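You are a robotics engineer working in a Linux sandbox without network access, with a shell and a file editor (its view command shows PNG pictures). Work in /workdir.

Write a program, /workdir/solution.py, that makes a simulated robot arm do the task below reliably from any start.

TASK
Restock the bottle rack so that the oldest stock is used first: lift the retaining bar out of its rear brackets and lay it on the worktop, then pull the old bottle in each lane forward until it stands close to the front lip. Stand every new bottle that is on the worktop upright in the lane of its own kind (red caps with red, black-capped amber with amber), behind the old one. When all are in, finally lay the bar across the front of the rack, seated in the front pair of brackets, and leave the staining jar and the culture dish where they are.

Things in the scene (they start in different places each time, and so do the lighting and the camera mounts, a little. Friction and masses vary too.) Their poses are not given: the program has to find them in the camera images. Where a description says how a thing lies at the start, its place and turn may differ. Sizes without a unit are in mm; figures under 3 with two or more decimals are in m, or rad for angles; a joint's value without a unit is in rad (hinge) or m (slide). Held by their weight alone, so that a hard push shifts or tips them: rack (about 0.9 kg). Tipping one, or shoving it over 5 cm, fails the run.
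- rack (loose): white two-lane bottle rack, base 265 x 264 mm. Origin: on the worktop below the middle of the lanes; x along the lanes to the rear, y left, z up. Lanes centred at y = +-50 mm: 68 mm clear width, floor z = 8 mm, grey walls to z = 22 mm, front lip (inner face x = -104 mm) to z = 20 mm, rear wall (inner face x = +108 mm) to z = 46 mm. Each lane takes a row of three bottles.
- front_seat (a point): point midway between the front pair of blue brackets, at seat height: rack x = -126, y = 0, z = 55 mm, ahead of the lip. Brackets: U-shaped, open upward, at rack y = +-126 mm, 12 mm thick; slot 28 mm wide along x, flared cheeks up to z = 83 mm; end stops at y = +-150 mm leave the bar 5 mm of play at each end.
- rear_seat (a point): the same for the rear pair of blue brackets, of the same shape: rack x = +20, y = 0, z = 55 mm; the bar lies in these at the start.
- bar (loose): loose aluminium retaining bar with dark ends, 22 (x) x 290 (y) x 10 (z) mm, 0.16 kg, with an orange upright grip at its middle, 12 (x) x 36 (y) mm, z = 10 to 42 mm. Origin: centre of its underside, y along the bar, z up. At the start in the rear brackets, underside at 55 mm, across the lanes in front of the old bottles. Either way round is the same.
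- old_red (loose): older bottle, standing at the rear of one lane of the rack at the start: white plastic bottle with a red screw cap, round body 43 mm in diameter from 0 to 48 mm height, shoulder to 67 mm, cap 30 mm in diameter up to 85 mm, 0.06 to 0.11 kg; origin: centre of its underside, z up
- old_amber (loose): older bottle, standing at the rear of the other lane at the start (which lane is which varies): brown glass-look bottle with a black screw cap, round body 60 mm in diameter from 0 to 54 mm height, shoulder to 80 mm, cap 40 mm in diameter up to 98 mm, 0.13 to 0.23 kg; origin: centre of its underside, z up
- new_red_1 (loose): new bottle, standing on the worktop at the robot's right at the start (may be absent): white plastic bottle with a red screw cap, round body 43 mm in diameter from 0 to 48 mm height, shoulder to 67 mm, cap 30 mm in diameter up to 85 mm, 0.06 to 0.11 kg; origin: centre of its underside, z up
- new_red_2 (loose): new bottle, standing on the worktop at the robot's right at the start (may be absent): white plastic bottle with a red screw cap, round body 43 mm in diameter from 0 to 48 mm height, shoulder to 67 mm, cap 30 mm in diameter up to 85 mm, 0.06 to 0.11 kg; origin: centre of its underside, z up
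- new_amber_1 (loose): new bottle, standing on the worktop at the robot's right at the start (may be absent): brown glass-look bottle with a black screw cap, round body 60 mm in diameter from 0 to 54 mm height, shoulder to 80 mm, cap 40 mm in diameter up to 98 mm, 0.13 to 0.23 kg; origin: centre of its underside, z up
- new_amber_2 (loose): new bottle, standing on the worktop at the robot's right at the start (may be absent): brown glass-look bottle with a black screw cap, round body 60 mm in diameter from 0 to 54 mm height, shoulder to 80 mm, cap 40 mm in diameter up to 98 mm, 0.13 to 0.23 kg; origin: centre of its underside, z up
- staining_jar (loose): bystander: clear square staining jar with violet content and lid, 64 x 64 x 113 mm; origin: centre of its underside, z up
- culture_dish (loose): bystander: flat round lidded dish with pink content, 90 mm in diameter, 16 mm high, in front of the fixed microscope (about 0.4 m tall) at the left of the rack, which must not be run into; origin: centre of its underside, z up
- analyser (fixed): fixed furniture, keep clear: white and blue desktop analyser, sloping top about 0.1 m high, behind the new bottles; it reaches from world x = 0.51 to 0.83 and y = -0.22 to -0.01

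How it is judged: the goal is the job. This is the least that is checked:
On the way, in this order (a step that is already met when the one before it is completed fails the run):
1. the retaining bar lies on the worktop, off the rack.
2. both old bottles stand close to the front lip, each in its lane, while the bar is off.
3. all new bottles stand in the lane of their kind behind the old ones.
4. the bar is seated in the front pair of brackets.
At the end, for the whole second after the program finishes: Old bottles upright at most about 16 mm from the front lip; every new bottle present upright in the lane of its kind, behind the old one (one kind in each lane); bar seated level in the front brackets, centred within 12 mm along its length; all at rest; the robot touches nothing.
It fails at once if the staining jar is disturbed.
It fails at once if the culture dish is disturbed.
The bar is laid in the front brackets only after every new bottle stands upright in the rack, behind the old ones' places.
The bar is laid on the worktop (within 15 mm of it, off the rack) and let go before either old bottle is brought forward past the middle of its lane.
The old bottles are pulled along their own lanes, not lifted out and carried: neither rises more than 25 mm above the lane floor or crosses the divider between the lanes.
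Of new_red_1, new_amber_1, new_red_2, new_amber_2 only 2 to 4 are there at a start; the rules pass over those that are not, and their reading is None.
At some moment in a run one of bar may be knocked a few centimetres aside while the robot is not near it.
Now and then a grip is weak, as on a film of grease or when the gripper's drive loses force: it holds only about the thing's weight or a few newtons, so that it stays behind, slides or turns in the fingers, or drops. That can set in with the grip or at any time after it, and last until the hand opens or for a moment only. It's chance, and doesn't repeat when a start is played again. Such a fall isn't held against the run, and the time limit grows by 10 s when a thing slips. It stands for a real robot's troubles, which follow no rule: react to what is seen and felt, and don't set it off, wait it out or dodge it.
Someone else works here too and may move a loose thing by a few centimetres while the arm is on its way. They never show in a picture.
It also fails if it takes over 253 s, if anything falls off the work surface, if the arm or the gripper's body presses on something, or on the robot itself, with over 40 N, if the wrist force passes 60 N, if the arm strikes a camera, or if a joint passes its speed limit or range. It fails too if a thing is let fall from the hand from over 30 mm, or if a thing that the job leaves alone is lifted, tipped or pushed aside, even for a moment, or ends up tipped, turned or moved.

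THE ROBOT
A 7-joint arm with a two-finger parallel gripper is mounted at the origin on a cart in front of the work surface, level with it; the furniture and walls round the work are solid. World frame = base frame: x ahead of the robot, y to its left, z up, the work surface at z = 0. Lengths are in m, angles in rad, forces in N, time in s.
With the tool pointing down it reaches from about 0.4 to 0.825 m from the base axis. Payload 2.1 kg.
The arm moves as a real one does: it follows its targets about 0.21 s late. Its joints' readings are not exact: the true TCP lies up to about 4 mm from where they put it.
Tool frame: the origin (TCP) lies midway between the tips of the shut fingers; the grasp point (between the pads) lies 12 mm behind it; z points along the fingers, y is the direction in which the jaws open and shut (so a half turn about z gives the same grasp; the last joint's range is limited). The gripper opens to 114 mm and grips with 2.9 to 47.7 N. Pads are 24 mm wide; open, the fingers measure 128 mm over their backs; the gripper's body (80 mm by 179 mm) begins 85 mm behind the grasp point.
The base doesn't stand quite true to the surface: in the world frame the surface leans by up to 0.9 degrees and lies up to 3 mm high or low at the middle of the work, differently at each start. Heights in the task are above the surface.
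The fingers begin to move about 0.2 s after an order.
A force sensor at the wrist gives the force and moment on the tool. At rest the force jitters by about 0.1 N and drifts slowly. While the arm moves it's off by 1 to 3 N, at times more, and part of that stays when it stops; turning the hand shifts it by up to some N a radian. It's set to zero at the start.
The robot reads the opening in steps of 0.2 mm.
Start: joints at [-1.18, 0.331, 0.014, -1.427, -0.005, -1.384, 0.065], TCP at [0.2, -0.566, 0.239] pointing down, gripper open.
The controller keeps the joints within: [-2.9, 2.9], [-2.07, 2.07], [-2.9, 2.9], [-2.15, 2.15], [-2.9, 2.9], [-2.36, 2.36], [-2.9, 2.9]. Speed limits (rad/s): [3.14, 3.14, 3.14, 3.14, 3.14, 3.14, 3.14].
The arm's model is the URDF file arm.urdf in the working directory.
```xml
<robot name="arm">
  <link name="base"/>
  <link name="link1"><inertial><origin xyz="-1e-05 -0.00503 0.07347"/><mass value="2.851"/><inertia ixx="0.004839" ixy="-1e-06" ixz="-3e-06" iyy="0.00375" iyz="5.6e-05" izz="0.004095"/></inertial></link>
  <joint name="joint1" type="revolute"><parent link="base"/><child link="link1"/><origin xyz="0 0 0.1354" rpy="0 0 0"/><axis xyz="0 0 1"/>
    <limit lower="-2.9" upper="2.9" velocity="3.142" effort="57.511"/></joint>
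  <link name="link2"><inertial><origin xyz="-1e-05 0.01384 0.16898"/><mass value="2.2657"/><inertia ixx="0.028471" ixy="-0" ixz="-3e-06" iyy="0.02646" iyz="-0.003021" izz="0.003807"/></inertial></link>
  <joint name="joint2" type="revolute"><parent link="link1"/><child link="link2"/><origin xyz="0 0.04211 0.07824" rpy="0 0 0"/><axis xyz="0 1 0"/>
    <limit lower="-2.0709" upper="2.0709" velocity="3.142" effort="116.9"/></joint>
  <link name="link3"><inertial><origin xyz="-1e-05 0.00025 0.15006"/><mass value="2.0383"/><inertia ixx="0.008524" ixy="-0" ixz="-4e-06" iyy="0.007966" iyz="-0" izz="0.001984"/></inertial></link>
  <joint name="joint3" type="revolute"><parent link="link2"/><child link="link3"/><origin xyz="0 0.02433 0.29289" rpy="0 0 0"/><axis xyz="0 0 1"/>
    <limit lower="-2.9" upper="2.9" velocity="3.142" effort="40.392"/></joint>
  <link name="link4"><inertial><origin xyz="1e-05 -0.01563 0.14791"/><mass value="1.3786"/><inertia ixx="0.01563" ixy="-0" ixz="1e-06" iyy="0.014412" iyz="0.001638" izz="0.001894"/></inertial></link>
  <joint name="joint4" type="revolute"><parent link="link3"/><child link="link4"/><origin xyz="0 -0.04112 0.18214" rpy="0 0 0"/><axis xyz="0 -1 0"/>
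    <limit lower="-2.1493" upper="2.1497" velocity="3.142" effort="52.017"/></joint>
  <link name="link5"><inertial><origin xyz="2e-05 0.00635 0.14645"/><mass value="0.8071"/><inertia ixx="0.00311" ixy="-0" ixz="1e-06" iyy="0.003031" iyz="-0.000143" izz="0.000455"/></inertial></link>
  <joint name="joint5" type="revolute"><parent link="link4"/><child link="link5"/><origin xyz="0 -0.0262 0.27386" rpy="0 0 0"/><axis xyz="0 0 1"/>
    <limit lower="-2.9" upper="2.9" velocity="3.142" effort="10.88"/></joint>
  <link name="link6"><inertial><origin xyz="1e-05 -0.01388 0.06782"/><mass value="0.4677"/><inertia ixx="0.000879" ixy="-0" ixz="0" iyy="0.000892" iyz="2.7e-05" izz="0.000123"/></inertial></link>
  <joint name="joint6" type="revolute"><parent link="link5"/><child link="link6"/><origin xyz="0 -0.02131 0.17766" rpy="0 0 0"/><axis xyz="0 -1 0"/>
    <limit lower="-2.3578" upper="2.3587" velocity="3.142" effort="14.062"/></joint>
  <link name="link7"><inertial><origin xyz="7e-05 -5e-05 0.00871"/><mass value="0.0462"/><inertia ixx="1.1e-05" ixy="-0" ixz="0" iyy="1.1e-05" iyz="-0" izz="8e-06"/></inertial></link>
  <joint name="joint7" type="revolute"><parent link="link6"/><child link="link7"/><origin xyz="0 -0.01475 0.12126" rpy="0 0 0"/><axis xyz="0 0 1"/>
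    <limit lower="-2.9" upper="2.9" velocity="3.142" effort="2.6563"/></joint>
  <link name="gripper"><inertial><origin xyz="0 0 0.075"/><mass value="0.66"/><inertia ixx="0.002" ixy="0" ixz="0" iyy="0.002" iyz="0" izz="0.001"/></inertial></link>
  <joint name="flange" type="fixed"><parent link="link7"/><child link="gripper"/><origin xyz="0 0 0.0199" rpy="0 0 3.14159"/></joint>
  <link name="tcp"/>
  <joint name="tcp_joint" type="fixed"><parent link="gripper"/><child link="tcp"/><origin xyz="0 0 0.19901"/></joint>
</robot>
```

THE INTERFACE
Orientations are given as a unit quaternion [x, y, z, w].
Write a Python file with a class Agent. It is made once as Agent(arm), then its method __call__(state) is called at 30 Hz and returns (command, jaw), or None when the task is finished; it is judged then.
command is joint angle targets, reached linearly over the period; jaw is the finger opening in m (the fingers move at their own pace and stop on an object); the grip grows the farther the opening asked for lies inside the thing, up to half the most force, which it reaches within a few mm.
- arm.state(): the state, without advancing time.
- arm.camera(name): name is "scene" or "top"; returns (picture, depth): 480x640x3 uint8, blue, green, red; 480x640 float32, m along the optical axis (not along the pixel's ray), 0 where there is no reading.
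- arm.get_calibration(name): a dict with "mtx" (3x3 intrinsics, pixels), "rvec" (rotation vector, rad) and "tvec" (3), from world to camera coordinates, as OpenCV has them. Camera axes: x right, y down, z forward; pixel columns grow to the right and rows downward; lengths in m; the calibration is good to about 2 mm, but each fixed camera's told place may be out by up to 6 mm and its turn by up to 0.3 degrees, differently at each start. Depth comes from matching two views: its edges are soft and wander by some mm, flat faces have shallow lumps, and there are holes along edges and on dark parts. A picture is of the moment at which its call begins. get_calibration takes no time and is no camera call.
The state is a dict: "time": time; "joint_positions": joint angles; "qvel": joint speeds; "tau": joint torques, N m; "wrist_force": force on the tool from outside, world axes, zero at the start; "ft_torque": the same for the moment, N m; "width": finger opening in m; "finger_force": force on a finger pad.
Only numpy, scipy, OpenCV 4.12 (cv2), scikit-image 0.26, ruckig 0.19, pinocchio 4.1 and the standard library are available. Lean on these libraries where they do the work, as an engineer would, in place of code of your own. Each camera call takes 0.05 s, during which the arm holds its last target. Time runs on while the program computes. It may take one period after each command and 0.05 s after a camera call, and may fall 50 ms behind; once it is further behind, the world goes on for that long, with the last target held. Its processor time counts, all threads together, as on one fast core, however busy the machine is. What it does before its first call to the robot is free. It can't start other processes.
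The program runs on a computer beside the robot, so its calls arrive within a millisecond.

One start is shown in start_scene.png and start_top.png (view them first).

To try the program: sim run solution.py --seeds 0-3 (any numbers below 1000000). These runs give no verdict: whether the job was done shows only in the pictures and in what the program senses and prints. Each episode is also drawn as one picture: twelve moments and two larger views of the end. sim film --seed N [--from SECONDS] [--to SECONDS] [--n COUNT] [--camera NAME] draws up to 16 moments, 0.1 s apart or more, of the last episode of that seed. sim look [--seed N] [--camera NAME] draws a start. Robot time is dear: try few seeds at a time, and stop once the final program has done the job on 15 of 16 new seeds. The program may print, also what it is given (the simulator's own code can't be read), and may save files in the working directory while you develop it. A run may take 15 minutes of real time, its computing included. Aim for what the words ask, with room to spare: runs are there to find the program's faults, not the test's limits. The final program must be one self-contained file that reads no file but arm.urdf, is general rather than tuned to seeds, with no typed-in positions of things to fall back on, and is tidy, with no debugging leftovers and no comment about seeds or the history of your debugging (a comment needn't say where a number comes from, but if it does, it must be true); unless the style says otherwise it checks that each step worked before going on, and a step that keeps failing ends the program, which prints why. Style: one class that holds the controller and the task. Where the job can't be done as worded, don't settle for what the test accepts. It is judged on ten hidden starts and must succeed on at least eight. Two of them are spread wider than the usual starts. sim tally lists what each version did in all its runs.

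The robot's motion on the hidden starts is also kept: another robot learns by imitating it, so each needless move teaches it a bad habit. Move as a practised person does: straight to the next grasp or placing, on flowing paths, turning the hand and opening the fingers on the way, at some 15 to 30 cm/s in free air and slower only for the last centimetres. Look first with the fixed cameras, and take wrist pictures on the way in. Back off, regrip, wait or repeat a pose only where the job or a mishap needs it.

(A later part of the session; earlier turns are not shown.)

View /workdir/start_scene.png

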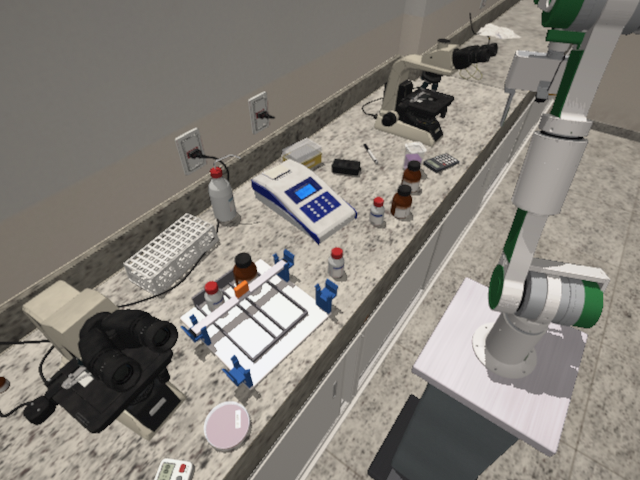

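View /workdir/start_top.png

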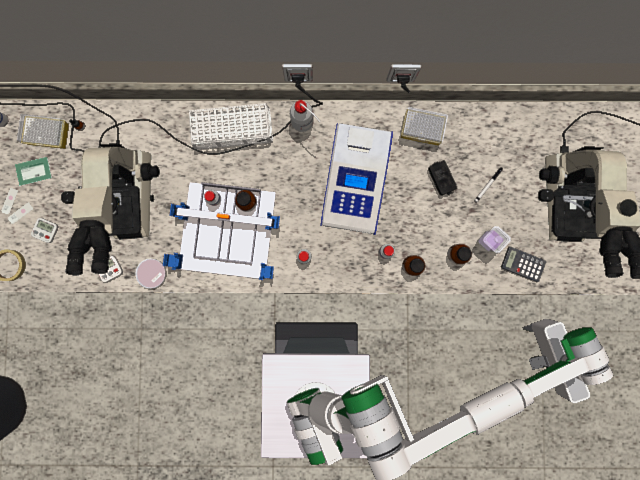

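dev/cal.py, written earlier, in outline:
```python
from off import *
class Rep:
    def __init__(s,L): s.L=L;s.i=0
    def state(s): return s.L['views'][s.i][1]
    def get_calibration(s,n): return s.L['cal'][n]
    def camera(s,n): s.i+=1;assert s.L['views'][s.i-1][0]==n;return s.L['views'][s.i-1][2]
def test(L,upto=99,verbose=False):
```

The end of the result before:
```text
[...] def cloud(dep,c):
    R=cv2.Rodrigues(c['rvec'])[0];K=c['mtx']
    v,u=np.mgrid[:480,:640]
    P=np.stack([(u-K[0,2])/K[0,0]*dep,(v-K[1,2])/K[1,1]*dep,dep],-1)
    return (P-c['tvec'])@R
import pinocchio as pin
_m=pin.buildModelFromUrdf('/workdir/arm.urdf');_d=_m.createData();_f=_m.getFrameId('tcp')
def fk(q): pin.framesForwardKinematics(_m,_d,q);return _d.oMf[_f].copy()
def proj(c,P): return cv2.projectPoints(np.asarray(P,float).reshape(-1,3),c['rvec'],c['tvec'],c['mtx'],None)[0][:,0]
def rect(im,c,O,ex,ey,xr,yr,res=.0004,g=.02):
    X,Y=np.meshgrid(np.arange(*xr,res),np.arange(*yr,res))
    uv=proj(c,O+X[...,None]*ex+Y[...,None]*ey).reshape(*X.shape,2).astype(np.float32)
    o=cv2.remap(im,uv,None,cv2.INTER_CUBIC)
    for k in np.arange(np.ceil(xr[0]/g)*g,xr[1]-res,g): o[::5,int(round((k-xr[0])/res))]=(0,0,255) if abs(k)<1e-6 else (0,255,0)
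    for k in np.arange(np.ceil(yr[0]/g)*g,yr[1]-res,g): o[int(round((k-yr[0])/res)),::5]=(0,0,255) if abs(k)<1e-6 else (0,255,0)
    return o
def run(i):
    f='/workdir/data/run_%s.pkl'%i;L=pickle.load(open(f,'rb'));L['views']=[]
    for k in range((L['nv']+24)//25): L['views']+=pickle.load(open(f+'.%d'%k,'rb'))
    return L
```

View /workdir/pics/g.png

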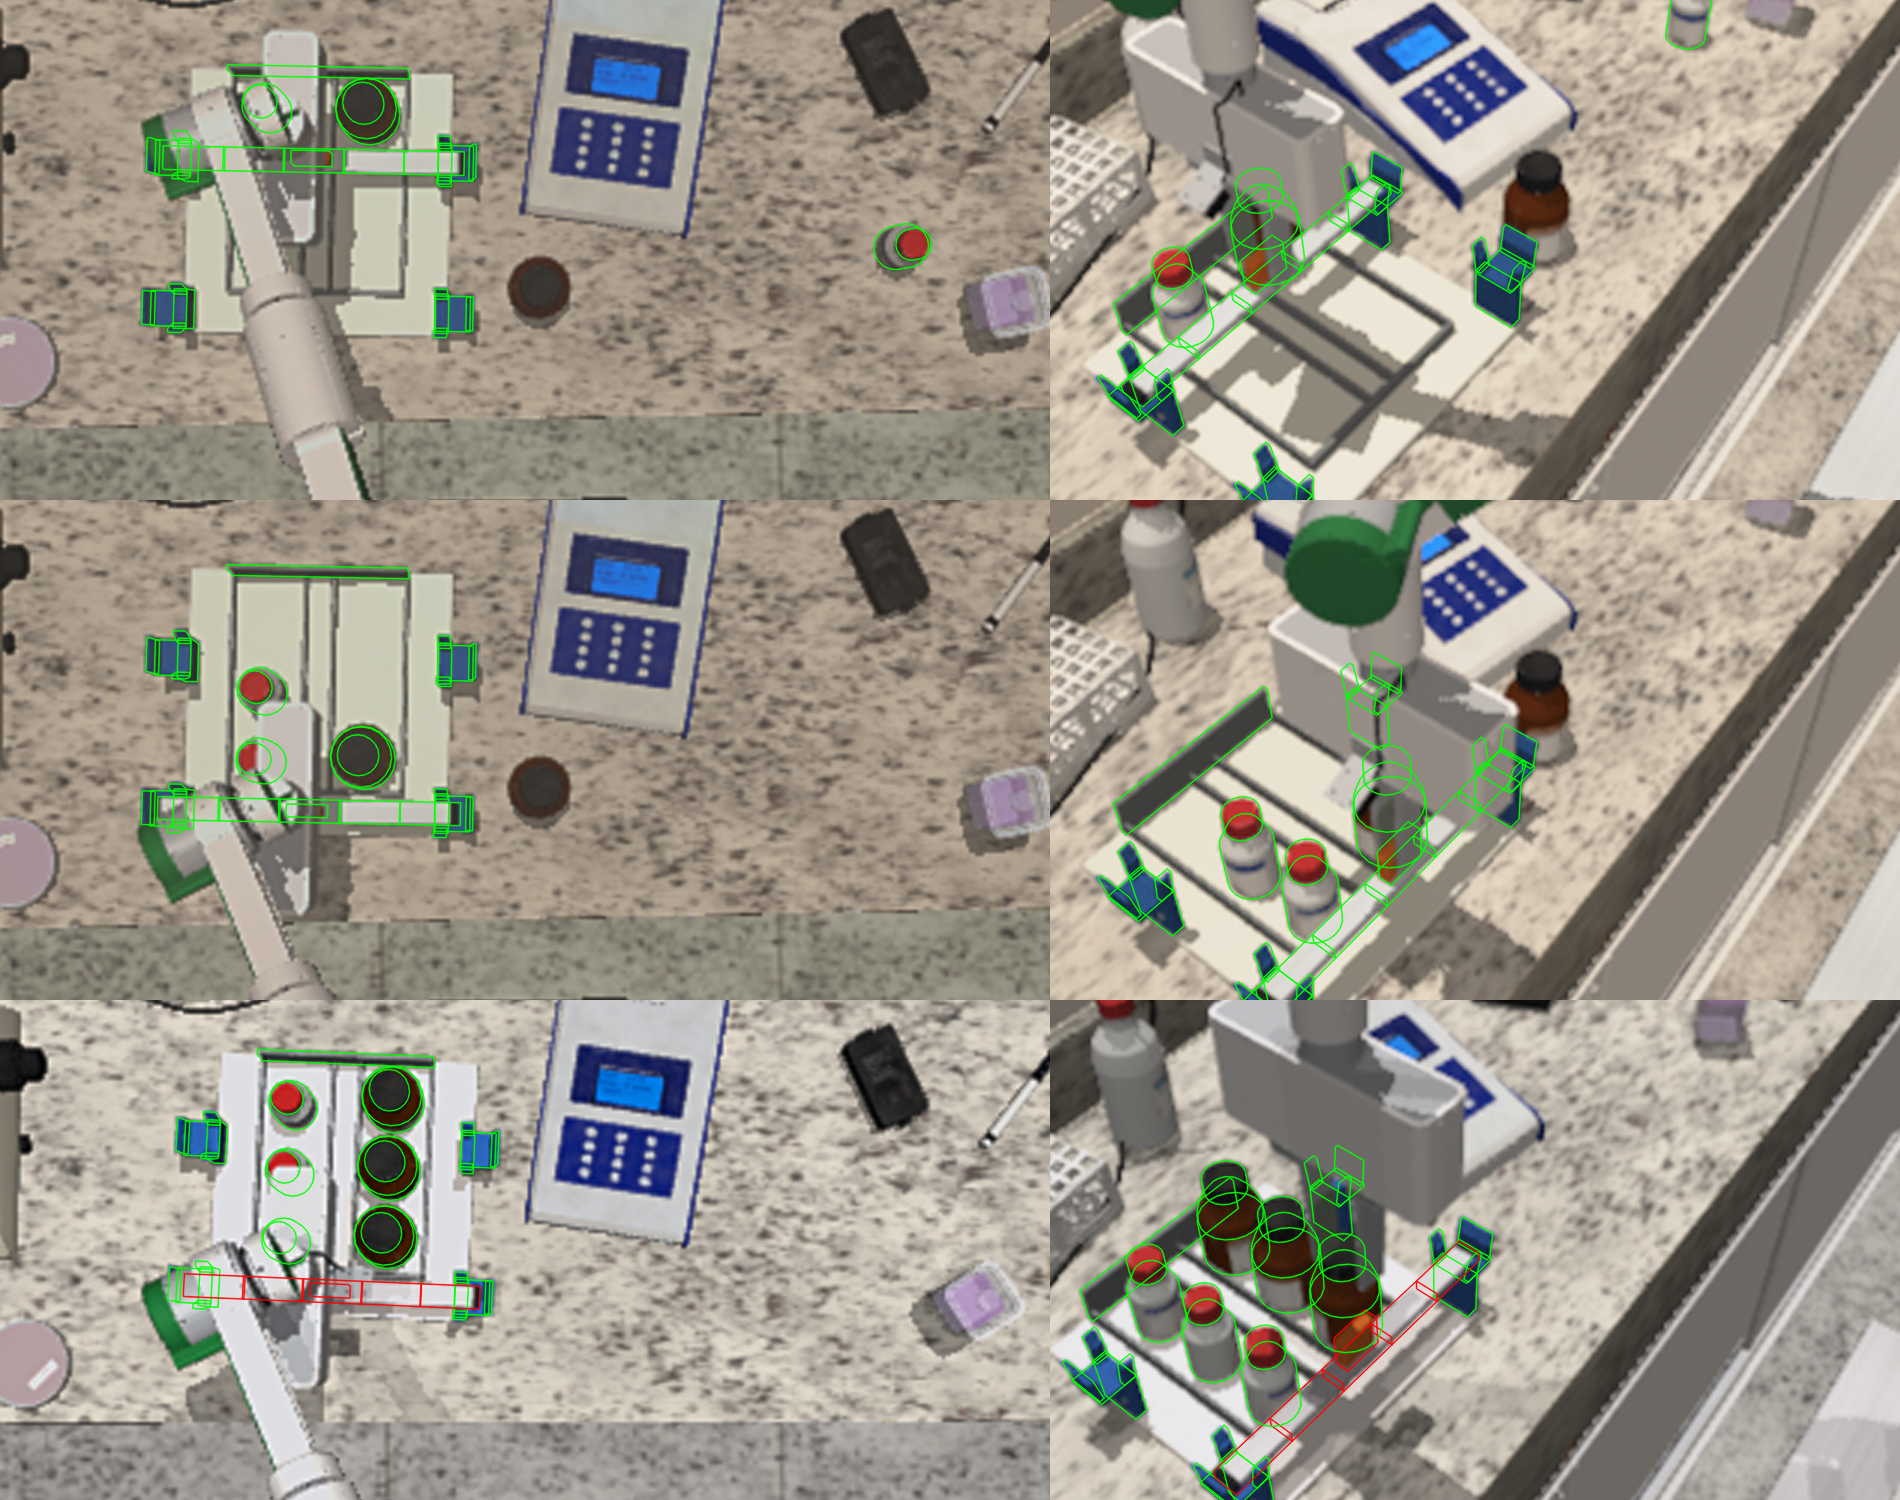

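```bash
cd /workdir; cat > dev/t1.py <<'E'
from cal import *
L=run(sys.argv[1]);F=Rep(L);a=S.Agent(F);a.state=L['views'][0][1]
ol=S.Agent._locate
def loc(s,t,v,r):
    res=s._matches(t,v,r);x=ol(s,t,v,r);print(t.kind,t.at*1e3,x,[bool(m) if m is not None else None for m in res]);return x
S.Agent._locate=loc
a._survey();F.i=0;top=a._view('top');a._relief(top)
u,v=a._indices('top',np.array([.47,-.04,.06]));w=np.s_[v-30:v+30,u-30:u+30];print(top.white,a.eye)
ims=[top.picture[w],np.dstack([a._colour(top,'dark')[w]*255]*3),np.dstack([np.clip(top.heights[w]*2000,0,255)]*3),np.dstack([(top.depth[w]>0)*255]*3)]
cv2.imwrite('pics/g.png',cv2.resize(np.hstack(ims).astype(np.uint8),None,fx=7,fy=7,interpolation=0))
E
python3 dev/t1.py 13842
```

View /workdir/pics/g.png

```text
rack [560.9 192.3   0. ] True [True, True, True, True]
bar [579.9 190.7  55. ] True [True]
red [ 486.8 -383.3    0. ] True [True]
red [635.8 238.8   8. ] True [True]
amber [452. -24.   0.] None [None]
amber [630.5 139.1   8. ] True [True]
[151.1 157.4 161. ] {'top': array([0.4, 0. , 1.8]), 'scene': array([0.1, 0.6, 0.8])}
```

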